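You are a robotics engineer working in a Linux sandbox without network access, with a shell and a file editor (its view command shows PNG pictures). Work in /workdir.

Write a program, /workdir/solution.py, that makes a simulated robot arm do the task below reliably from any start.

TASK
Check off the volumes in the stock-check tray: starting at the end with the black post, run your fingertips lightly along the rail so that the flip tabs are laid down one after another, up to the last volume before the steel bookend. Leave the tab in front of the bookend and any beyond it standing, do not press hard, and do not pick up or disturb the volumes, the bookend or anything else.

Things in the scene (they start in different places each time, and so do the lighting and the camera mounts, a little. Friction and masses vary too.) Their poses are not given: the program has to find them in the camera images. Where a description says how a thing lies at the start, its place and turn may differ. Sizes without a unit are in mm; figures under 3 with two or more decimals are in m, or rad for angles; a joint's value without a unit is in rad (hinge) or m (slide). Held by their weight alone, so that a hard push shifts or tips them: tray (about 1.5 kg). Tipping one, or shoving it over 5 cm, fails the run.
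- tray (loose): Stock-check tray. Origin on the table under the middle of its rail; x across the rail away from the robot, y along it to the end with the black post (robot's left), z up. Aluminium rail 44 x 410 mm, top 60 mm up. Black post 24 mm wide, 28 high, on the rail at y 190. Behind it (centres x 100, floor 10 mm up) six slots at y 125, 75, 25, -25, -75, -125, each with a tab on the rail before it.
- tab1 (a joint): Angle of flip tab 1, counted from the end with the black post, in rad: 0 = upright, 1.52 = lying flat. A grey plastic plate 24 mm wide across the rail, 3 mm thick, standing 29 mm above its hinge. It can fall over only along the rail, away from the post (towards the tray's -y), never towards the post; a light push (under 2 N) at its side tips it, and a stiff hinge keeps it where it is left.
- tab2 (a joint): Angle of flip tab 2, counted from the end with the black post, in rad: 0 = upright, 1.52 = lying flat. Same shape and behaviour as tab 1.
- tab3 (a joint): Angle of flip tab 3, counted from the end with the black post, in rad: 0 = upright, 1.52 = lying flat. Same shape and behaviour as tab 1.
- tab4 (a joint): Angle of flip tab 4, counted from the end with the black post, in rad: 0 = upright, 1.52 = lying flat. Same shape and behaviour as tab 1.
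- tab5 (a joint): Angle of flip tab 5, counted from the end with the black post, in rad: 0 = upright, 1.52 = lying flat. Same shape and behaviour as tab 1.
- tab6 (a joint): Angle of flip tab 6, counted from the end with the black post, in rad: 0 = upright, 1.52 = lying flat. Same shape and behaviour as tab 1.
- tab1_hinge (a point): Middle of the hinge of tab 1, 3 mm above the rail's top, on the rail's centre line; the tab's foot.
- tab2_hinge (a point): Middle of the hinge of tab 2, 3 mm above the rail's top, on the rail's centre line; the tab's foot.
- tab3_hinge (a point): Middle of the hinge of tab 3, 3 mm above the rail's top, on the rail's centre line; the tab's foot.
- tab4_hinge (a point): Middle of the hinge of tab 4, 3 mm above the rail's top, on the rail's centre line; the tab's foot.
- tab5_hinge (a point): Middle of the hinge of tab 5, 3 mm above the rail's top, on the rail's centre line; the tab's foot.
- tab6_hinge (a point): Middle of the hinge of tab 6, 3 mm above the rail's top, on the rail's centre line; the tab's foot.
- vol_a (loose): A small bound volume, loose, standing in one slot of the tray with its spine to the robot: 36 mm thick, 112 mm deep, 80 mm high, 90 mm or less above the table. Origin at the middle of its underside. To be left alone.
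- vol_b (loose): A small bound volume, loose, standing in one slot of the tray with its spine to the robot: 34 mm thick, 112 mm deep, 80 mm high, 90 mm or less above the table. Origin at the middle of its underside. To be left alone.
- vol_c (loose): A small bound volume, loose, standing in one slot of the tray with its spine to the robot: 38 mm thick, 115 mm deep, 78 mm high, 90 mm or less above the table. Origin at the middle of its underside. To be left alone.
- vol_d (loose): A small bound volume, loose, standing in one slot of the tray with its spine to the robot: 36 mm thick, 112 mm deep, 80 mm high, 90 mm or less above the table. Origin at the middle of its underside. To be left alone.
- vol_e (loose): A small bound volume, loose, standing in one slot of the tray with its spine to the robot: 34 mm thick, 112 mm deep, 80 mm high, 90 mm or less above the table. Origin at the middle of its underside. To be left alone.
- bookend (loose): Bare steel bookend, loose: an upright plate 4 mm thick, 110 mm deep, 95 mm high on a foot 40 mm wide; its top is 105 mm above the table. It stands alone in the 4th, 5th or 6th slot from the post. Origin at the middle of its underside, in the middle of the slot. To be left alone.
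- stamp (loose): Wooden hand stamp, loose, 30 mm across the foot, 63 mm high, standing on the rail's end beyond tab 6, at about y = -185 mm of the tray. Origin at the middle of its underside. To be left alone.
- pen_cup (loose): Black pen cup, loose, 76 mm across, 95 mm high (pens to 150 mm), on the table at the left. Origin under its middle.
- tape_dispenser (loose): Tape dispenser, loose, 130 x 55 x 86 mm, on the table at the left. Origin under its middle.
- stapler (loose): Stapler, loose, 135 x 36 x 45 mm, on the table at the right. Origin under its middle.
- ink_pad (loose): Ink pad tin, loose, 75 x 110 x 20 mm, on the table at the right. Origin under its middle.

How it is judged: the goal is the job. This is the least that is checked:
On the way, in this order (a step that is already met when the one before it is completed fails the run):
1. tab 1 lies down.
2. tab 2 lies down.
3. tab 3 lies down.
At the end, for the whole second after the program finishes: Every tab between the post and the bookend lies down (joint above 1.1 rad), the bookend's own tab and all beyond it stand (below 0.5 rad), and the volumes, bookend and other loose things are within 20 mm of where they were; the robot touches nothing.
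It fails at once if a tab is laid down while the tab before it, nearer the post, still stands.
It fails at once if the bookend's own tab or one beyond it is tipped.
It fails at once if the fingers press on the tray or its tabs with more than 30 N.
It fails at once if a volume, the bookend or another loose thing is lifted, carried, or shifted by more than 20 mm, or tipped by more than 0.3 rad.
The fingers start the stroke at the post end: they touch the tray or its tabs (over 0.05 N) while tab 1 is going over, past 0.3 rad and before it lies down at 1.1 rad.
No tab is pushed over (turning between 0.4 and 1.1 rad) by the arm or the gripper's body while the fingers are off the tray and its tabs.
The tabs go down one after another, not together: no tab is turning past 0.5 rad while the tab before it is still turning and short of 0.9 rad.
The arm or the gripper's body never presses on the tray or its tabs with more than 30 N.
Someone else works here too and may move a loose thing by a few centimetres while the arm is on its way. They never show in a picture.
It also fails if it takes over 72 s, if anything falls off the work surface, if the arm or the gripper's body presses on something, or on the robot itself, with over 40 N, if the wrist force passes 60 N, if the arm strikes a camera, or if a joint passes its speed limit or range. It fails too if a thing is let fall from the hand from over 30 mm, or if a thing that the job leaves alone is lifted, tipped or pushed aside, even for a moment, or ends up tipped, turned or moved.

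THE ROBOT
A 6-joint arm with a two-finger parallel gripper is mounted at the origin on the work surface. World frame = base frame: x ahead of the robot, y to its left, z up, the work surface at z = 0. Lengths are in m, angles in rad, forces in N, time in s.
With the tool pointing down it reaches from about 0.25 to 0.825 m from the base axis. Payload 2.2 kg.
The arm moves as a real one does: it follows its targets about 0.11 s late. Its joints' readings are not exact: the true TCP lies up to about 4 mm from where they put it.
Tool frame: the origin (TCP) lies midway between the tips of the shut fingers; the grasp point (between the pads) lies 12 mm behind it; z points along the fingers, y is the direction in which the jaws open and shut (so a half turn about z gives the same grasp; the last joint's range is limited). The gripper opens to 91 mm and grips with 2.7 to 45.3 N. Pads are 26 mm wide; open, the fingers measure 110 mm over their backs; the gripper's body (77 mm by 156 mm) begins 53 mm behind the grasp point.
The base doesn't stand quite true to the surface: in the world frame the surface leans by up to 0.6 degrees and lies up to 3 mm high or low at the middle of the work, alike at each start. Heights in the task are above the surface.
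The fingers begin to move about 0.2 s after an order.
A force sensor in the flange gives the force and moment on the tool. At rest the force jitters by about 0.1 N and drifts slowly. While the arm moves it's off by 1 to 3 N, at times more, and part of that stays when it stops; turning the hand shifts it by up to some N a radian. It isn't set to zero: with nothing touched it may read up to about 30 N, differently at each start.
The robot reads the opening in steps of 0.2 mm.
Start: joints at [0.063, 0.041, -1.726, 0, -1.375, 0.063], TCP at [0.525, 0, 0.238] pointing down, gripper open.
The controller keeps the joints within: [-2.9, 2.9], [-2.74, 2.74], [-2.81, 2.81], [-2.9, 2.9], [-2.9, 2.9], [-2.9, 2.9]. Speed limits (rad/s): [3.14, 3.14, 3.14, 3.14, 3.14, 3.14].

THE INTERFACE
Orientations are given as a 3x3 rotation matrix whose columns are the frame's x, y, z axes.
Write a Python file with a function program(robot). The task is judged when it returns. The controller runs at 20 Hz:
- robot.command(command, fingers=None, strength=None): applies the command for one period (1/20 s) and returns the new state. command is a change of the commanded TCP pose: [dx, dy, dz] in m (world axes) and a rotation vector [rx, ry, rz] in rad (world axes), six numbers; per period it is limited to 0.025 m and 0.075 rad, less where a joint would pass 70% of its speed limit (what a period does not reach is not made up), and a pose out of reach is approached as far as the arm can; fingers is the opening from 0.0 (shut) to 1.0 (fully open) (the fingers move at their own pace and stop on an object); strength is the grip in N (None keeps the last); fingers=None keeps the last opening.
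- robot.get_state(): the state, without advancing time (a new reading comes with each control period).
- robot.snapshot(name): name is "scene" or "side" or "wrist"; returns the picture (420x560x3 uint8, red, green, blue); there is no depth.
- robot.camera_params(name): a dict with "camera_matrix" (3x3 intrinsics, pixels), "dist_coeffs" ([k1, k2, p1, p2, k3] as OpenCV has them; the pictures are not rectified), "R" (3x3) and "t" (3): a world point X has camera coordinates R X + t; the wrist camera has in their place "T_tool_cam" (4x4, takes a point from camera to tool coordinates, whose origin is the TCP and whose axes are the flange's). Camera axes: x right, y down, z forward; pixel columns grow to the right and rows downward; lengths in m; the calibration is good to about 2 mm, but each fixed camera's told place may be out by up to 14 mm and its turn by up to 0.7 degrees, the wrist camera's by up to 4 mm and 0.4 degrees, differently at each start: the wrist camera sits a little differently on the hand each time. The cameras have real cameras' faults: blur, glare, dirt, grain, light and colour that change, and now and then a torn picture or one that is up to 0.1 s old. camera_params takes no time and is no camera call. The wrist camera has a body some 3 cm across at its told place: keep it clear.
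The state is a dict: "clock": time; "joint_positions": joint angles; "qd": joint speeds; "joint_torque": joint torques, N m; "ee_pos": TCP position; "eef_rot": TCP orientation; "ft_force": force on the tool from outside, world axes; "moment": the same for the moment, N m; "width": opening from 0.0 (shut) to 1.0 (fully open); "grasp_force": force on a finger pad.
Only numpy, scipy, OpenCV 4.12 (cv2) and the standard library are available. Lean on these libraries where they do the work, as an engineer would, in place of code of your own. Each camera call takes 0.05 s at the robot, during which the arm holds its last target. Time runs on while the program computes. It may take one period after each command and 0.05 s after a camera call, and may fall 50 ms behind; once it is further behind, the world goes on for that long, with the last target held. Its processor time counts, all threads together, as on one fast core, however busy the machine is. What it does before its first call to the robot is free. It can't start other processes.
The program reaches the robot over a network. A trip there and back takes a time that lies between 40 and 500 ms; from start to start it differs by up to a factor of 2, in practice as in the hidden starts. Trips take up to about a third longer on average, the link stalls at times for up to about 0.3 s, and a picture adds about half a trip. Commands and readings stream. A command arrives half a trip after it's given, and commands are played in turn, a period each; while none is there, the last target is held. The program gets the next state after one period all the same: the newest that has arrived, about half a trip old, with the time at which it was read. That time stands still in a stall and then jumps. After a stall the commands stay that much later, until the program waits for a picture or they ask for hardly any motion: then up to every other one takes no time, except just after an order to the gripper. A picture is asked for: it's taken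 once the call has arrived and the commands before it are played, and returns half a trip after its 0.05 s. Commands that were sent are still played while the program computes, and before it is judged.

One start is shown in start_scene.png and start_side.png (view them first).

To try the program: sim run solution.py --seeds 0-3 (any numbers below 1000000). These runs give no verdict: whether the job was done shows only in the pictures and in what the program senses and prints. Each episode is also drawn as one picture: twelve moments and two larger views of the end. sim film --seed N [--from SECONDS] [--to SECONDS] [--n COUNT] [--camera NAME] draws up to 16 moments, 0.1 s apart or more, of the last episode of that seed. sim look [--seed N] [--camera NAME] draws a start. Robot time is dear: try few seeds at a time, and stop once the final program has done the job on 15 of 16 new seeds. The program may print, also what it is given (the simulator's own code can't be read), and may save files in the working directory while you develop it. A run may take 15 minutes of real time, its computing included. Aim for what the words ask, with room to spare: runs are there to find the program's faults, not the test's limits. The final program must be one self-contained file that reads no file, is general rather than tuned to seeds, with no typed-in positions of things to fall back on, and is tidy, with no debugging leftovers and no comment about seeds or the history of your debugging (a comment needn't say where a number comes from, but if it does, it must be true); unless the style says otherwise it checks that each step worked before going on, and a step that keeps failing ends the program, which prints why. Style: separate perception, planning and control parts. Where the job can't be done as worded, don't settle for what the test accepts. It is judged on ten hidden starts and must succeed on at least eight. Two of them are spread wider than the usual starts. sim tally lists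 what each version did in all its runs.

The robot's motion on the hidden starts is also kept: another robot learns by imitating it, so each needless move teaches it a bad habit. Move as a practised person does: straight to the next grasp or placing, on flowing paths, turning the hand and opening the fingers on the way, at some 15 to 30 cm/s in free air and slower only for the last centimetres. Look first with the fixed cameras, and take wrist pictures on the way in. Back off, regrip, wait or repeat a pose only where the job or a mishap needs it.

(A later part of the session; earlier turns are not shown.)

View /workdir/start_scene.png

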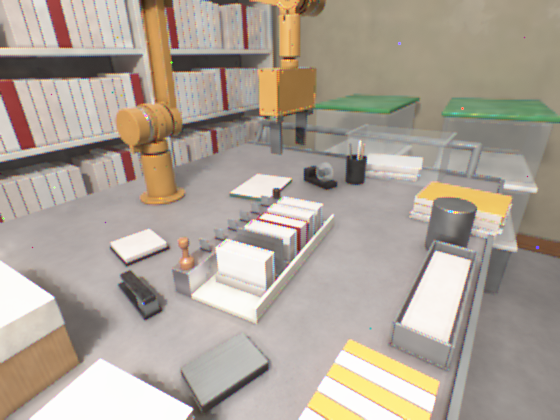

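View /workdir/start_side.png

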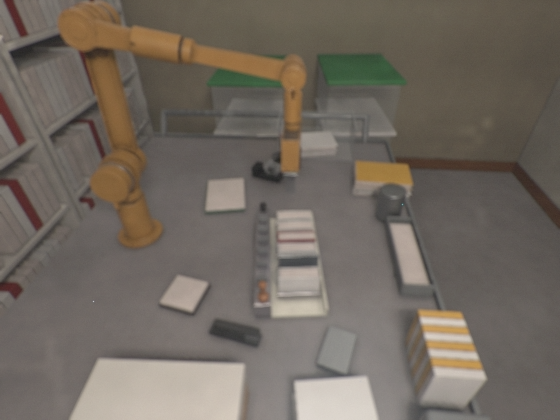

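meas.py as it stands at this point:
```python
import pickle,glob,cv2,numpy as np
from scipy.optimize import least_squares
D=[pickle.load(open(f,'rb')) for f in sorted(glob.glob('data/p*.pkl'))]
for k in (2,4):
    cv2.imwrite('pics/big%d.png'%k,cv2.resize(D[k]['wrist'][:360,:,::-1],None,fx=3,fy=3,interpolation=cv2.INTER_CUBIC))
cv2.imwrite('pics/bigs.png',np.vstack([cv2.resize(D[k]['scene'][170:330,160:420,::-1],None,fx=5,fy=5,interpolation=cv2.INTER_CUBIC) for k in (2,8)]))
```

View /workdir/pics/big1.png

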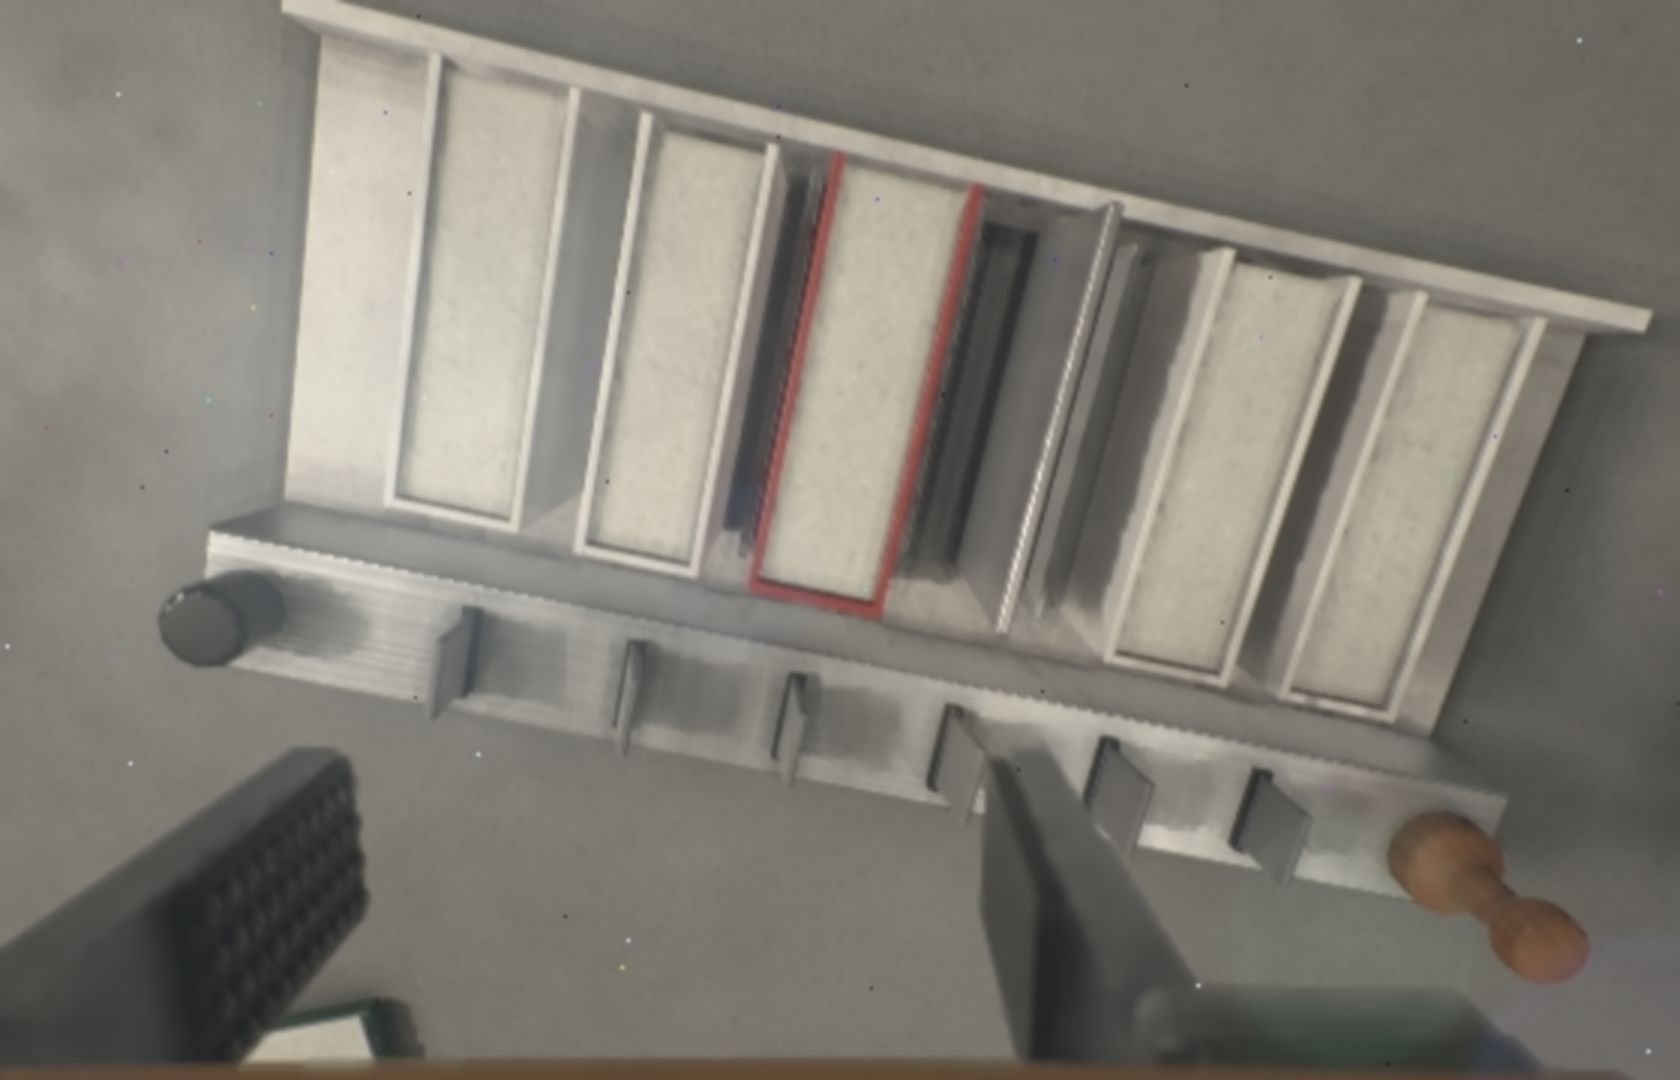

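```bash
cd /workdir; cat > meas.py <<'E'
import pickle,glob,cv2,numpy as np
from scipy.optimize import least_squares
np.set_printoptions(precision=1,suppress=True)
D=[pickle.load(open(f,'rb')) for f in sorted(glob.glob('data/p*.pkl'))]
d=D[1];p=d['wrist_p'];s=d['state']
T=np.eye(4);T[:3,:3]=s['eef_rot'];T[:3,3]=s['ee_pos'];T=T@p['T_tool_cam']
def bp(u,v,z):
    n=cv2.undistortPoints(np.array([[[(u+.5)/3-.5,(v+.5)/3-.5]]]),p['camera_matrix'],p['dist_coeffs']).ravel()
    r=T[:3,:3]@[n[0],n[1],1];return T[:3,3]+r*(z-T[2,3])/r[2]
a,b=bp(209,530,.06),bp(1507,797,.06);print(np.linalg.norm(a-b)*1e3)
y=(a-b)/np.linalg.norm(a-b);x=np.cross(y,[0,0,1]);o=(a+b)/2-.022*x;o[2]=0
R=np.c_[x,y,[0,0,1]];print(o*1e3,np.degrees(np.arctan2(x[1],x[0])))
f=lambda u,v,z:(bp(u,v,z)-o)@R*1e3
for nm,u,v,z in [('post',203,624,.088),('h1a',473,607,.063),('h1b',465,697,.063),('h3a',797,675,.063),('h3b',780,760,.063),('h6a',1263,770,.063),('h6b',1238,850,.063),('t1',432,718,.092),('t6a',1311,818,.092),('t6b',1287,882,.092),('near',400,697,.06),
 ('floor',286,498,.01),('floor',322,40,.01),('floor',1586,337,.01),('floor',1434,737,.01),('v1',388,505,.09),('v1',517,530,.09),('v1',432,52,.09),('v3',750,590,.088),('v3',880,616,.088),('v3',835,152,.088),('v5',1108,662,.09),('v5',1228,686,.09),('be',1003,632,.105),('be',1115,204,.105),('stamp',1538,940,.113)]:
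    print(nm,f(u,v,z))
for z in (.03,.035,.04,.045,.05): print(z,f(283,12,z),f(1645,332,z),f(1653,311,z))
E
python3 meas.py
```

```text
405.32996371705195
[471.9 -33.5   0. ] -12.110043336756881
post [  3.1 188.1  88. ]
h1a [ 15.8 123.4  63. ]
h1b [-13. 122.  63.]
h3a [15.2 23.7 63. ]
h3b [-13.2  23.3  63. ]
h6a [  15.4 -124.9   63. ]
h6b [ -12.3 -125.3   63. ]
t1 [ -9.7 122.4  92. ]
t6a [  13.1 -128.4   92. ]
t6b [  -7.7 -127.9   92. ]
near [-18.3 142.4  60. ]
floor [ 24.4 204.1  10. ]
floor [167.2 204.2  10. ]
floor [ 164.9 -205.1   10. ]
floor [  24.2 -205.8   10. ]
v1 [ 47.3 141.7  90. ]
v1 [ 47.9 107.1  90. ]
v1 [159.4 142.5  90. ]
v3 [44.3 42.2 88. ]
v3 [44.6  5.2 88. ]
v3 [159.   42.7  88. ]
v5 [ 45.4 -59.9  90. ]
v5 [ 45.7 -94.6  90. ]
be [ 51.1 -25.9 105. ]
be [159.1 -25.6 105. ]
stamp [  -0.8 -187.   113. ]
0.03 [169.1 206.5  30. ] [ 167.1 -209.    30. ] [ 173.3 -208.8   30. ]
0.035 [168.3 204.1  35. ] [ 166.3 -205.6   35. ] [ 172.5 -205.4   35. ]
0.04 [167.6 201.7  40. ] [ 165.6 -202.2   40. ] [ 171.6 -202.1   40. ]
0.045 [166.8 199.3  45. ] [ 164.9 -198.8   45. ] [ 170.8 -198.7   45. ]
0.05 [166.1 196.9  50. ] [ 164.2 -195.5   50. ] [ 170.  -195.3   50. ]
```

```bash
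cd /workdir; cat > fing.py <<'E'
import pickle,glob,cv2,numpy as np
D=[pickle.load(open(f,'rb')) for f in sorted(glob.glob('data/p*.pkl'))]
rows=[]
for k in (0,3,9,10):
    d=D[k];p=d['wrist_p'];T=np.linalg.inv(p['T_tool_cam'])
    im=(255*(d['wrist'][:,:,::-1]/255.)**.7).astype(np.uint8)
    S=6;big=cv2.resize(im,None,fx=S,fy=S,interpolation=cv2.INTER_CUBIC)
    for sg in (-1,1):
        for x in (-13,13):
            for y in (45.5,55):
                for z in (0,-24):
                    X=T[:3,:3]@np.array([x,sg*y,z])/1e3+T[:3,3]
                    u=cv2.projectPoints(X[None],np.zeros(3),np.zeros(3),p['camera_matrix'],p['dist_coeffs'])[0].ravel()
                    cv2.circle(big,tuple(((u+.5)*S-.5).astype(int)),4,(0,0,255) if z==0 else (0,255,0),-1)
    rows.append(np.hstack([big[235*S:365*S,0:140*S],big[235*S:365*S,300*S:440*S]]))
    print(d['state']['width'])
cv2.imwrite('pics/f.png',np.vstack(rows[:2]))
E
python3 fing.py
```

View /workdir/pics/f.png

```text
1.0003285151116952
1.0003285151116952
1.0003285151116952
1.0003285151116952
```

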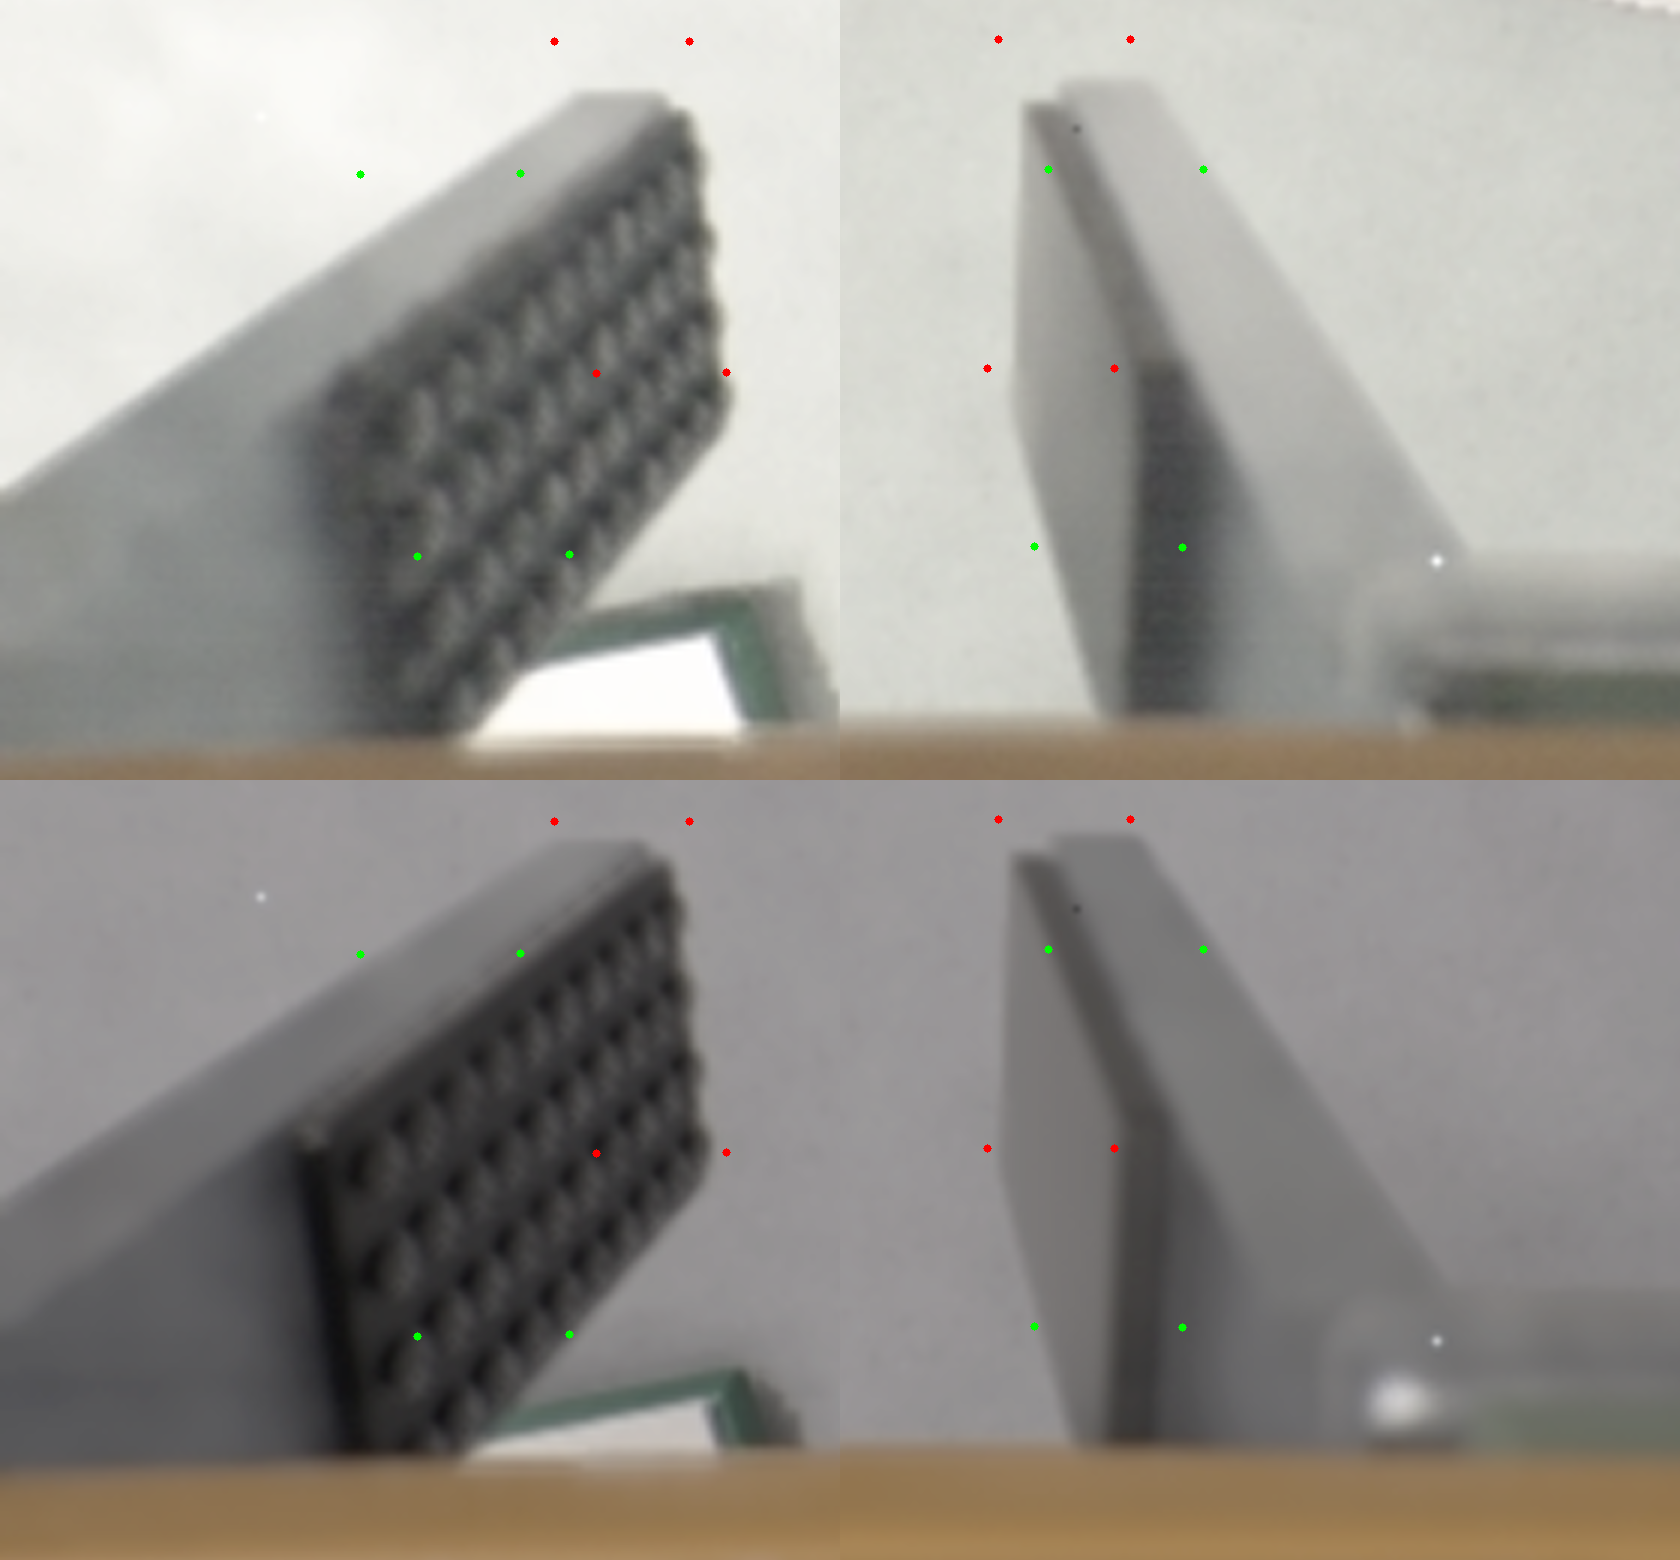

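```bash
cd /workdir; cat > perc.py <<'E'
import cv2
import numpy as np
from scipy.spatial.transform import Rotation

cv2.setNumThreads(1)
MM = 1e-3

# ---------------------------------------------------------------------------
# Shapes, in mm: the tray in its own frame, the hand in the tool frame
# ---------------------------------------------------------------------------
RAIL_HALF_WIDTH, RAIL_HALF_LENGTH, RAIL_TOP = 22.0, 205.0, 60.0
FLOOR_TOP = 10.0
WALL_X, WALL_TOP = (165.0, 171.0), 36.0
POST_Y, POST_RADIUS, POST_TOP = 190.0, 12.0, 88.0
SLOT_Y = (125.0, 75.0, 25.0, -25.0, -75.0, -125.0)
HINGE_Z, HINGE_RADIUS, HINGE_HALF_LENGTH = 63.0, 3.0, 14.0
TAB_LENGTH, TAB_HALF_WIDTH, TAB_HALF_THICKNESS = 29.0, 12.0, 1.5
VOLUME_X, VOLUME_HALF_THICKNESS, VOLUME_TOP = (44.0, 156.0), 17.5, 90.0
STAMP_Y, STAMP_RADIUS, STAMP_TOP = -185.0, 15.0, 123.0
OPENING, FINGER_THICKNESS, FINGER_HALF_WIDTH, FINGER_LENGTH = 91.0, 9.5, 13.0, 65.0


def transform(rotation, translation):
    T = np.eye(4)
    T[:3, :3], T[:3, 3] = rotation, translation
    return T


def apply(T, points):
    return np.asarray(points) @ T[:3, :3].T + T[:3, 3]


def from_vector(v):
    """Pose from [x, y, z, rotation vector]."""
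    return transform(cv2.Rodrigues(np.asarray(v[3:], float))[0], v[:3])


def flat_pose(x, y, z, yaw):
    return from_vector([x, y, z, 0.0, 0.0, yaw])


def yaw_of(T):
    return np.arctan2(T[1, 0], T[0, 0])


# ---------------------------------------------------------------------------
# Perception: wire models
# ---------------------------------------------------------------------------
def line(a, b, step):
    """Rows of [point in m, unit tangent] along the edge from a to b (mm)."""
    a, b = np.array(a, float), np.array(b, float)
    length = np.linalg.norm(b - a)
    count = max(1, round(length / step))
    points = a + (np.arange(count)[:, None] + 0.5) / count * (b - a)
    return np.hstack([points * MM, np.tile((b - a) / length, (count, 1))])


def ring(y, z, radius, step):
    a = np.linspace(0, 2 * np.pi, max(4, round(2 * np.pi * radius / step)), endpoint=False)
    c, s, zero = np.cos(a), np.sin(a), np.zeros_like(a)
    return np.column_stack([radius * c * MM, (y + radius * s) * MM, zero + z * MM, -s, c, zero])


def rectangle(x0, x1, y0, y1, z, step):
    corners = [(x0, y0, z), (x1, y0, z), (x1, y1, z), (x0, y1, z)]
    return np.vstack([line(corners[i - 1], corners[i], step) for i in range(4)])


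def frame_edges(step):
    """Rail, post, floor and back wall: the parts that never change."""
    w, l = RAIL_HALF_WIDTH, RAIL_HALF_LENGTH
    return np.vstack([
        rectangle(-w, w, -l, l, RAIL_TOP, step),
        rectangle(*WALL_X, -l, l, WALL_TOP, 2 * step),
        line((w, l, FLOOR_TOP), (WALL_X[0], l, FLOOR_TOP), step),
        line((w, -l, FLOOR_TOP), (WALL_X[0], -l, FLOOR_TOP), step),
        ring(POST_Y, POST_TOP, POST_RADIUS, step / 2)])


def volume_edges(y, step):
    return rectangle(*VOLUME_X, y - VOLUME_HALF_THICKNESS, y + VOLUME_HALF_THICKNESS, VOLUME_TOP, step)


def hinge_edges(y, eye, step):
    """Outline of a hinge barrel as seen from eye (tray frame, m)."""
    sight = np.array([y, HINGE_Z]) - eye[1:] / MM
    side = HINGE_RADIUS * np.array([-sight[1], sight[0]]) / np.linalg.norm(sight)
    h = HINGE_HALF_LENGTH
    return np.vstack([line((-h, y + s * side[0], HINGE_Z + s * side[1]),
                           (h, y + s * side[0], HINGE_Z + s * side[1]), step) for s in (-1, 1)])


def tab_edges(y, angle, eye, step):
    """Outline of a tab's plate at the given angle as seen from eye."""
    along = np.array([0.0, -np.sin(angle), np.cos(angle)])
    normal = np.array([0.0, np.cos(angle), np.sin(angle)])
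    hinge = np.array([0.0, y, HINGE_Z])
    tip = hinge + TAB_LENGTH * along
    sight = eye / MM - tip
    far = -np.sign(sight @ normal) * np.sign(sight @ along) * TAB_HALF_THICKNESS * normal
    across = np.array([TAB_HALF_WIDTH, 0.0, 0.0])
    foot = hinge + 2 * HINGE_RADIUS * along
    return np.vstack([line(tip + far - across, tip + far + across, step),
                      line(foot - across, tip - across, step),
                      line(foot + across, tip + across, step)])


def solids(standing=()):
    """Boxes (low and high corner, m) that can hide an edge."""
    w, l, r = RAIL_HALF_WIDTH, RAIL_HALF_LENGTH, POST_RADIUS
    boxes = [[(-w, -l, 0), (w, l, RAIL_TOP)],
             [(WALL_X[0], -l, 0), (WALL_X[1], l, WALL_TOP)],
             [(-r, POST_Y - r, 0), (r, POST_Y + r, POST_TOP)],
             [(-STAMP_RADIUS, STAMP_Y - STAMP_RADIUS, 0), (STAMP_RADIUS, STAMP_Y + STAMP_RADIUS, STAMP_TOP)]]
    boxes += [[(VOLUME_X[0], y - VOLUME_HALF_THICKNESS, 0), (VOLUME_X[1], y + VOLUME_HALF_THICKNESS, VOLUME_TOP)]
              for y in SLOT_Y]
    boxes += [[(-TAB_HALF_WIDTH, y - TAB_HALF_THICKNESS, 0),
               (TAB_HALF_WIDTH, y + TAB_HALF_THICKNESS, HINGE_Z + TAB_LENGTH)] for y in standing]
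    return np.array(boxes, float) * MM


def unhidden(edges, eye, boxes):
    """The edge points whose line of sight to eye passes through no box."""
    points = edges[:, None, :3]
    rays = eye - points + 1e-12
    near, far = (boxes[:, 0] + 0.3 * MM - points) / rays, (boxes[:, 1] - 0.3 * MM - points) / rays
    enter, leave = np.minimum(near, far).max(2), np.maximum(near, far).min(2)
    return edges[~((enter < leave) & (leave > 0)).any(1)]


# ---------------------------------------------------------------------------
# Perception: pictures
# ---------------------------------------------------------------------------
class View:
    """An undistorted picture, its brightness gradient and the camera's pose."""

    def __init__(self, picture, params, camera_pose):
        self.K = np.array(params["camera_matrix"], float)
        self.pose = camera_pose
        self.colour = cv2.undistort(picture, self.K, np.array(params["dist_coeffs"], float))
        grey = cv2.cvtColor(self.colour, cv2.COLOR_RGB2GRAY).astype(np.float32)
        self.grey = np.log(cv2.GaussianBlur(grey, (0, 0), 0.8) + 20.0)
        self.gradient = cv2.merge([cv2.Sobel(self.grey, cv2.CV_32F, 1, 0, scale=0.125),
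                                   cv2.Sobel(self.grey, cv2.CV_32F, 0, 1, scale=0.125)])
        self.usable = np.zeros(grey.shape, np.uint8)
        self.usable[6:-6, 6:-6] = 1

    def eye(self, pose):
        """The camera's place in the frame of a thing at pose."""
        return apply(np.linalg.inv(pose), self.pose[:3, 3])

    def matrix(self, pose):
        return self.K @ (np.linalg.inv(self.pose) @ pose)[:3]

    def project(self, pose, points):
        P = self.matrix(pose)
        h = points @ P[:, :3].T + P[:, 3]
        return h[..., :2] / h[..., 2:]

    def sees(self, pixels):
        rows, cols = self.usable.shape
        u, v = np.clip(pixels[..., 0], 0, cols - 1), np.clip(pixels[..., 1], 0, rows - 1)
        return self.usable[v.astype(int), u.astype(int)] > 0

    def hide(self, pose, low, high):
        """Marks the picture of a box (mm, in the frame pose) as unusable."""
        corners = np.array(np.meshgrid(*zip(low, high))).reshape(3, -1).T * MM
        hull = cv2.convexHull(self.project(pose, corners).astype(np.int32))
        cv2.fillConvexPoly(self.usable, hull, 0)

    def profiles(self, pose, edges, offsets):
        """Gradient across each visible edge point, at the given pixel offsets."""
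        pixels = self.project(pose, edges[:, :3])
        keep = self.sees(pixels)
        edges, pixels = edges[keep], pixels[keep]
        if not len(edges):
            return edges, pixels, pixels, np.zeros((0, len(offsets)))
        tangent = self.project(pose, edges[:, :3] + MM * edges[:, 3:]) - pixels
        tangent /= np.linalg.norm(tangent, axis=1, keepdims=True) + 1e-9
        normal = tangent[:, ::-1] * [1, -1]
        grid = pixels[:, None] + offsets[:, None] * normal[:, None]
        gradient = sum(cv2.remap(self.gradient, (grid + s * tangent[:, None]).astype(np.float32), None,
                                 cv2.INTER_LINEAR) for s in (-2, 0, 2)) / 3
        return edges, pixels, normal, np.abs((gradient * normal[:, None]).sum(2))


HEADINGS = 16
EDGE_CONTRAST = 0.02


def heading_maps(view, slack):
    """Per world heading, how much each pixel looks like a level edge running that way."""
    rows, cols = view.grey.shape
    gx, gy = cv2.split(view.gradient)
    u, v = np.arange(cols, dtype=np.float32), np.arange(rows, dtype=np.float32)[:, None]
    M = (view.pose[:3, :3] @ view.K.T).astype(np.float32)
    c = -(gx * u + gy * v)
    nx, ny = (M[i, 0] * gx + M[i, 1] * gy + M[i, 2] * c for i in (0, 1))
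    heading = np.arctan2(nx, -ny) * (HEADINGS / np.pi)
    size = cv2.magnitude(gx, gy)
    strength = (255 * size / (size + EDGE_CONTRAST + cv2.blur(size, (15, 15))) * view.usable).astype(np.uint8)
    lower = np.floor(heading).astype(np.int16) % HEADINGS
    maps = np.empty((HEADINGS, rows, cols), np.int16)
    for k in range(HEADINGS):
        m = strength * ((lower == k) | (lower == (k - 1) % HEADINGS))
        m = cv2.blur(cv2.dilate(m, np.ones((slack, slack), np.uint8)), (slack, slack))
        maps[k] = (m.astype(np.int16) - cv2.blur(m, (31, 31))) * view.usable
    return maps


def score_grid(view, xs, ys, z, yaws, slack, step):
    """How well the tray's level edges match the picture, for each [yaw, x, y]."""
    maps = heading_maps(view, slack)
    _, rows, cols = maps.shape
    model = np.vstack([frame_edges(step)] + [volume_edges(y, 1.5 * step) for y in SLOT_Y]
                      + [line((-TAB_HALF_WIDTH, y, HINGE_Z), (TAB_HALF_WIDTH, y, HINGE_Z), step / 2) for y in SLOT_Y])
    P = view.matrix(np.eye(4))
    shifts = np.stack(np.meshgrid(xs - xs.mean(), ys - ys.mean(), indexing="ij"), -1).reshape(-1, 2)
    shifts = (P[:, :2] @ shifts.T).astype(np.float32)
    boxes = solids()
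    scores = []
    for yaw in yaws:
        pose = flat_pose(xs.mean(), ys.mean(), z, yaw)
        edges = unhidden(model, view.eye(pose), boxes)
        k = np.round((np.arctan2(edges[:, 4], edges[:, 3]) + yaw) * HEADINGS / np.pi).astype(np.int32) % HEADINGS
        h = (P[:, :3] @ apply(pose, edges[:, :3]).T + P[:, 3:]).astype(np.float32)[:, :, None] + shifts[:, None]
        u = np.clip(h[0] / h[2] + 0.5, 0, cols - 1).astype(np.int32)
        v = np.clip(h[1] / h[2] + 0.5, 0, rows - 1).astype(np.int32)
        scores.append(maps.take((k[:, None] * rows + v) * cols + u).sum(0) / len(edges))
    return np.reshape(scores, (len(yaws), len(xs), len(ys)))
E
cat > t1.py <<'E'
import pickle,glob,time
from perc import *
from scipy.ndimage import maximum_filter
np.set_printoptions(precision=3,suppress=True,linewidth=160)
D=[pickle.load(open(f,'rb')) for f in sorted(glob.glob('data/p*.pkl'))]
xs=np.arange(.30,.75,.007);ys=np.arange(-.2,.2,.007);yaws=np.arange(-.75,.76,.05)
for d in D:
    out=[];S=[]
    for n in ('scene','side','wrist'):
        p=d[n+'_p'];t=time.process_time()
        if n=='wrist':
            tool=transform(d['state']['eef_rot'],d['state']['ee_pos']);v=View(d[n],p,tool@p['T_tool_cam']);v.usable[345:]=0
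            for s in(-1,1): v.hide(tool,(-16,s*42,-65),(16,s*60,3))
        else: v=View(d[n],p,np.linalg.inv(transform(p['R'],p['t'])))
        s=score_grid(v,xs,ys,0,yaws,5 if n=='wrist' else 3,25)
        i=np.unravel_index(s.argmax(),s.shape);s2=s.copy();s2[max(0,i[0]-3):i[0]+4,max(0,i[1]-4):i[1]+5,max(0,i[2]-4):i[2]+5]=-9
        out.append('%s %.3f %6.3f %5.2f s=%.0f/%.0f t=%.2f'%(n,xs[i[1]],ys[i[2]],yaws[i[0]],s.max(),s2.max(),time.process_time()-t))
    print(' | '.join(out))
E
OMP_NUM_THREADS=1 python3 t1.py
```

```text
scene 0.538  0.017 -0.30 s=38/26 t=0.99 | side 0.545 -0.004 -0.25 s=39/29 t=0.34 | wrist 0.545  0.003 -0.25 s=45/27 t=0.41
scene 0.475 -0.032 -0.20 s=63/44 t=0.34 | side 0.489 -0.025 -0.20 s=50/39 t=0.32 | wrist 0.475 -0.039 -0.20 s=34/23 t=0.33
scene 0.594  0.003  0.25 s=48/36 t=0.29 | side 0.594 -0.004  0.25 s=46/35 t=0.37 | wrist 0.587  0.017  0.20 s=29/23 t=0.31
scene 0.587 -0.018  0.05 s=50/34 t=0.30 | side 0.587 -0.018  0.05 s=41/31 t=0.33 | wrist 0.587 -0.011  0.05 s=26/25 t=0.40
scene 0.440 -0.018 -0.20 s=48/44 t=0.42 | side 0.454 -0.032 -0.20 s=45/40 t=0.38 | wrist 0.454 -0.025 -0.20 s=39/33 t=0.36
scene 0.552  0.031 -0.10 s=45/31 t=0.33 | side 0.545  0.045 -0.10 s=37/33 t=0.41 | wrist 0.552  0.038 -0.10 s=38/33 t=0.38
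scene 0.531 -0.088 -0.05 s=50/36 t=0.29 | side 0.545 -0.081 -0.05 s=48/38 t=0.32 | wrist 0.538 -0.095 -0.05 s=29/25 t=0.33
scene 0.454  0.052 -0.15 s=44/36 t=0.31 | side 0.454  0.045 -0.15 s=45/37 t=0.31 | wrist 0.454  0.038 -0.15 s=38/34 t=0.40
scene 0.510 -0.046  0.15 s=41/29 t=0.42 | side 0.489 -0.046  0.15 s=55/44 t=0.41 | wrist 0.489 -0.032  0.15 s=38/25 t=0.37
scene 0.489  0.024  0.15 s=46/30 t=0.73 | side 0.489  0.024  0.15 s=44/37 t=0.29 | wrist 0.503  0.017  0.15 s=39/32 t=0.33
scene 0.531  0.059 -0.20 s=47/38 t=0.31 | side 0.524  0.059 -0.20 s=44/35 t=0.82 | wrist 0.531  0.038 -0.15 s=33/28 t=0.37
scene 0.433  0.003 -0.25 s=48/34 t=0.33 | side 0.440  0.017 -0.20 s=42/37 t=0.31 | wrist 0.433  0.010 -0.25 s=34/26 t=0.32
```

```bash
cd /workdir; cat >> perc.py <<'E'


def match_edges(view, pose, edges, reach):
    """For each edge point, the picture's edge found across it within reach pixels."""
    offsets = np.arange(-reach - 1, reach + 1.01, 0.5)
    edges, pixels, normal, profile = view.profiles(pose, edges, offsets)
    middle = profile[:, 1:-1]
    peaks = middle * ((middle >= profile[:, :-2]) & (middle > profile[:, 2:]))
    worth = peaks / (peaks + EDGE_CONTRAST) * np.exp(-0.5 * (offsets[1:-1] / (0.7 * reach)) ** 2)
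    rows, best = np.arange(len(edges)), worth.argmax(1) + 1
    a, b, c = (profile[rows, best + i] for i in (-1, 0, 1))
    shift = offsets[best] + 0.25 * np.clip((c - a) / np.maximum(2 * b - a - c, 1e-9), -1, 1)
    strength = peaks[rows, best - 1]
    weight = strength ** 2 / (strength ** 2 + EDGE_CONTRAST ** 2)
    return edges[:, :3], pixels + shift[:, None] * normal, normal, weight


def fit_edges(view, edges, pose_of, start, spread, reaches):
    """Robust fit of the parameters of pose_of to the picture, held to zero by spread.

    Returns the parameters and the share of the edge points that lie on an edge.
    """
    params = np.array(start, float)
    for reach in reaches:
        points, found, normal, weight = match_edges(view, pose_of(params), edges, reach)
        if len(points) < 12:
            return params, 0.0

        def misfit(p):
            return ((view.project(pose_of(p), points) - found) * normal).sum(1)

        residual = misfit(params)
        J = np.column_stack([(misfit(params + d) - residual) / 1e-5 for d in 1e-5 * np.eye(len(params))])
        change = np.zeros(len(params))
        for _ in range(6):
            w = weight / (1 + ((residual + J @ change) / (0.3 * reach)) ** 2) ** 2
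            change = -np.linalg.solve(J.T * w @ J + np.diag(spread ** -2.0),
                                      J.T * w @ residual + params / spread ** 2)
        params += change
    return params, float(np.mean(weight * (np.abs(misfit(params)) < 1.0)))


def tray_edges(eye, standing):
    step = 8
    parts = [frame_edges(step)] + [hinge_edges(y, eye, step / 2) for y in SLOT_Y]
    parts += [tab_edges(y, 0.0, eye, step) for y in standing]
    return unhidden(np.vstack(parts), eye, solids(standing))


TRAY_SPREAD = np.array([0.05, 0.05, 0.005, 0.006, 0.006, 0.3])


def refine_tray(view, guess, standing=SLOT_Y):
    edges = tray_edges(view.eye(guess), standing)
    params, quality = fit_edges(view, edges, lambda p: guess @ from_vector(p), np.zeros(6), TRAY_SPREAD,
                                (8, 6, 4, 3, 2, 2))
    return guess @ from_vector(params), quality


def finger_edges():
    parts = []
    for s in (-1, 1):
        parts += [line((12, s * 55, -1), (12, s * 55, -55), 3),
                  line((12, s * 49, 0), (12, s * 54.5, 0), 1),
                  line((-11, s * 46.5, 0), (9, s * 46.5, 0), 2),
                  line((-12, s * 46.5, -2), (-12, s * 46.5, -25), 3)]
    return parts
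E
cat > dev.py <<'E'
import pickle,glob,time
from perc import *
np.set_printoptions(precision=2,suppress=True,linewidth=180)
def overlay(v,pose,edges,S=3,im=None,col=(0,0,255)):
    if im is None: im=cv2.resize(v.colour[:,:,::-1],None,fx=S,fy=S,interpolation=cv2.INTER_CUBIC)
    for u in v.project(pose,edges[:,:3]): cv2.circle(im,tuple(((u+.5)*S-.5).round().astype(int)),1 if S<3 else 2,col,-1)
    return im
E
cat > t2.py <<'E'
from dev import *
D=[pickle.load(open(f,'rb')) for f in sorted(glob.glob('data/p*.pkl'))]
parts=finger_edges();E=np.vstack(parts);res=[];ims=[]
for d in D:
    p=d['wrist_p'];v=View(d['wrist'],p,p['T_tool_cam'])
    C=p['T_tool_cam']
    pose_of=lambda q:C@from_vector(q)@np.linalg.inv(C)
    q,ql=fit_edges(v,E,pose_of,np.zeros(6),np.array([.002]*3+[.003]*3),(12,8,5,3,2,2))
    r=[]
    for e in parts:
        P,f,n,w=match_edges(v,pose_of(q),e,4);r.append(np.median(((f-v.project(pose_of(q),P))*n).sum(1)))
    res.append(r);print(q*1e3,round(ql,2),np.array(r))
    ims.append(overlay(v,pose_of(q),E,2)[460:740,0:860])
print(np.median(res,0))
cv2.imwrite('pics/f.png',np.vstack([np.hstack(ims[i:i+2]) for i in range(0,12,2)]))
E
python3 t2.py
```

View /workdir/pics/f.png

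```text
[ 0.65  2.6  -0.05 -1.35  1.09  0.76] 0.56 [-0.01  0.01 -0.07 -1.18  0.41  1.97 -0.33 -0.52]
[ 0.78  2.22  1.27 -1.25  0.71  1.16] 0.47 [-0.53  0.26 -0.08  2.99  0.95 -0.38  1.17 -2.99]
[-1.51  1.29 -2.4  -1.08 -1.1  -1.19] 0.51 [-0.1   0.33  0.14  0.41 -0.31  0.12 -1.21 -2.51]
[-0.25 -0.06 -1.23 -0.32  0.19  0.85] 0.5 [ 0.72  1.35 -0.04 -0.29  1.64 -0.22 -0.1  -1.44]
[-0.1  -1.84  2.68  0.62  0.46  0.26] 0.46 [ 1.01  1.55 -0.11 -0.1   1.65 -1.09  0.14 -1.83]
[ 0.66 -3.17  1.36  0.81  0.74  1.33] 0.46 [-0.43 -0.24 -0.03  0.71  1.73 -0.25  0.04 -1.64]
[ 0.77  0.9  -1.96 -0.83  0.51 -0.27] 0.57 [-0.27  0.34  0.01 -0.72  1.01  0.08 -0.06 -1.16]
[-1.37  0.19 -0.14 -0.63 -0.    0.24] 0.52 [-0.09  0.97 -0.07 -0.24  1.99 -0.06 -0.   -1.57]
[-1.42  0.3   0.14 -0.2  -0.63  0.05] 0.57 [ 0.43 -0.18  0.07 -0.05  1.93 -2.13  0.05 -2.12]
[ 1.26  0.04 -0.07 -0.59  1.07  1.03] 0.44 [-0.63  0.55 -0.14  4.1   1.85 -0.16  0.   -1.6 ]
[-1.47  1.32 -0.06 -0.94 -0.6  -0.97] 0.51 [ 0.3   0.08 -0.01 -1.38 -0.53  0.3   3.65 -4.75]
[ 1.25  1.73  2.12 -0.8   0.47 -0.5 ] 0.56 [ 0.91  0.74 -0.12 -0.43  1.07 -2.07  0.1  -1.62]
[-0.05  0.34 -0.05 -0.17  1.35 -0.19  0.02 -1.63]
```

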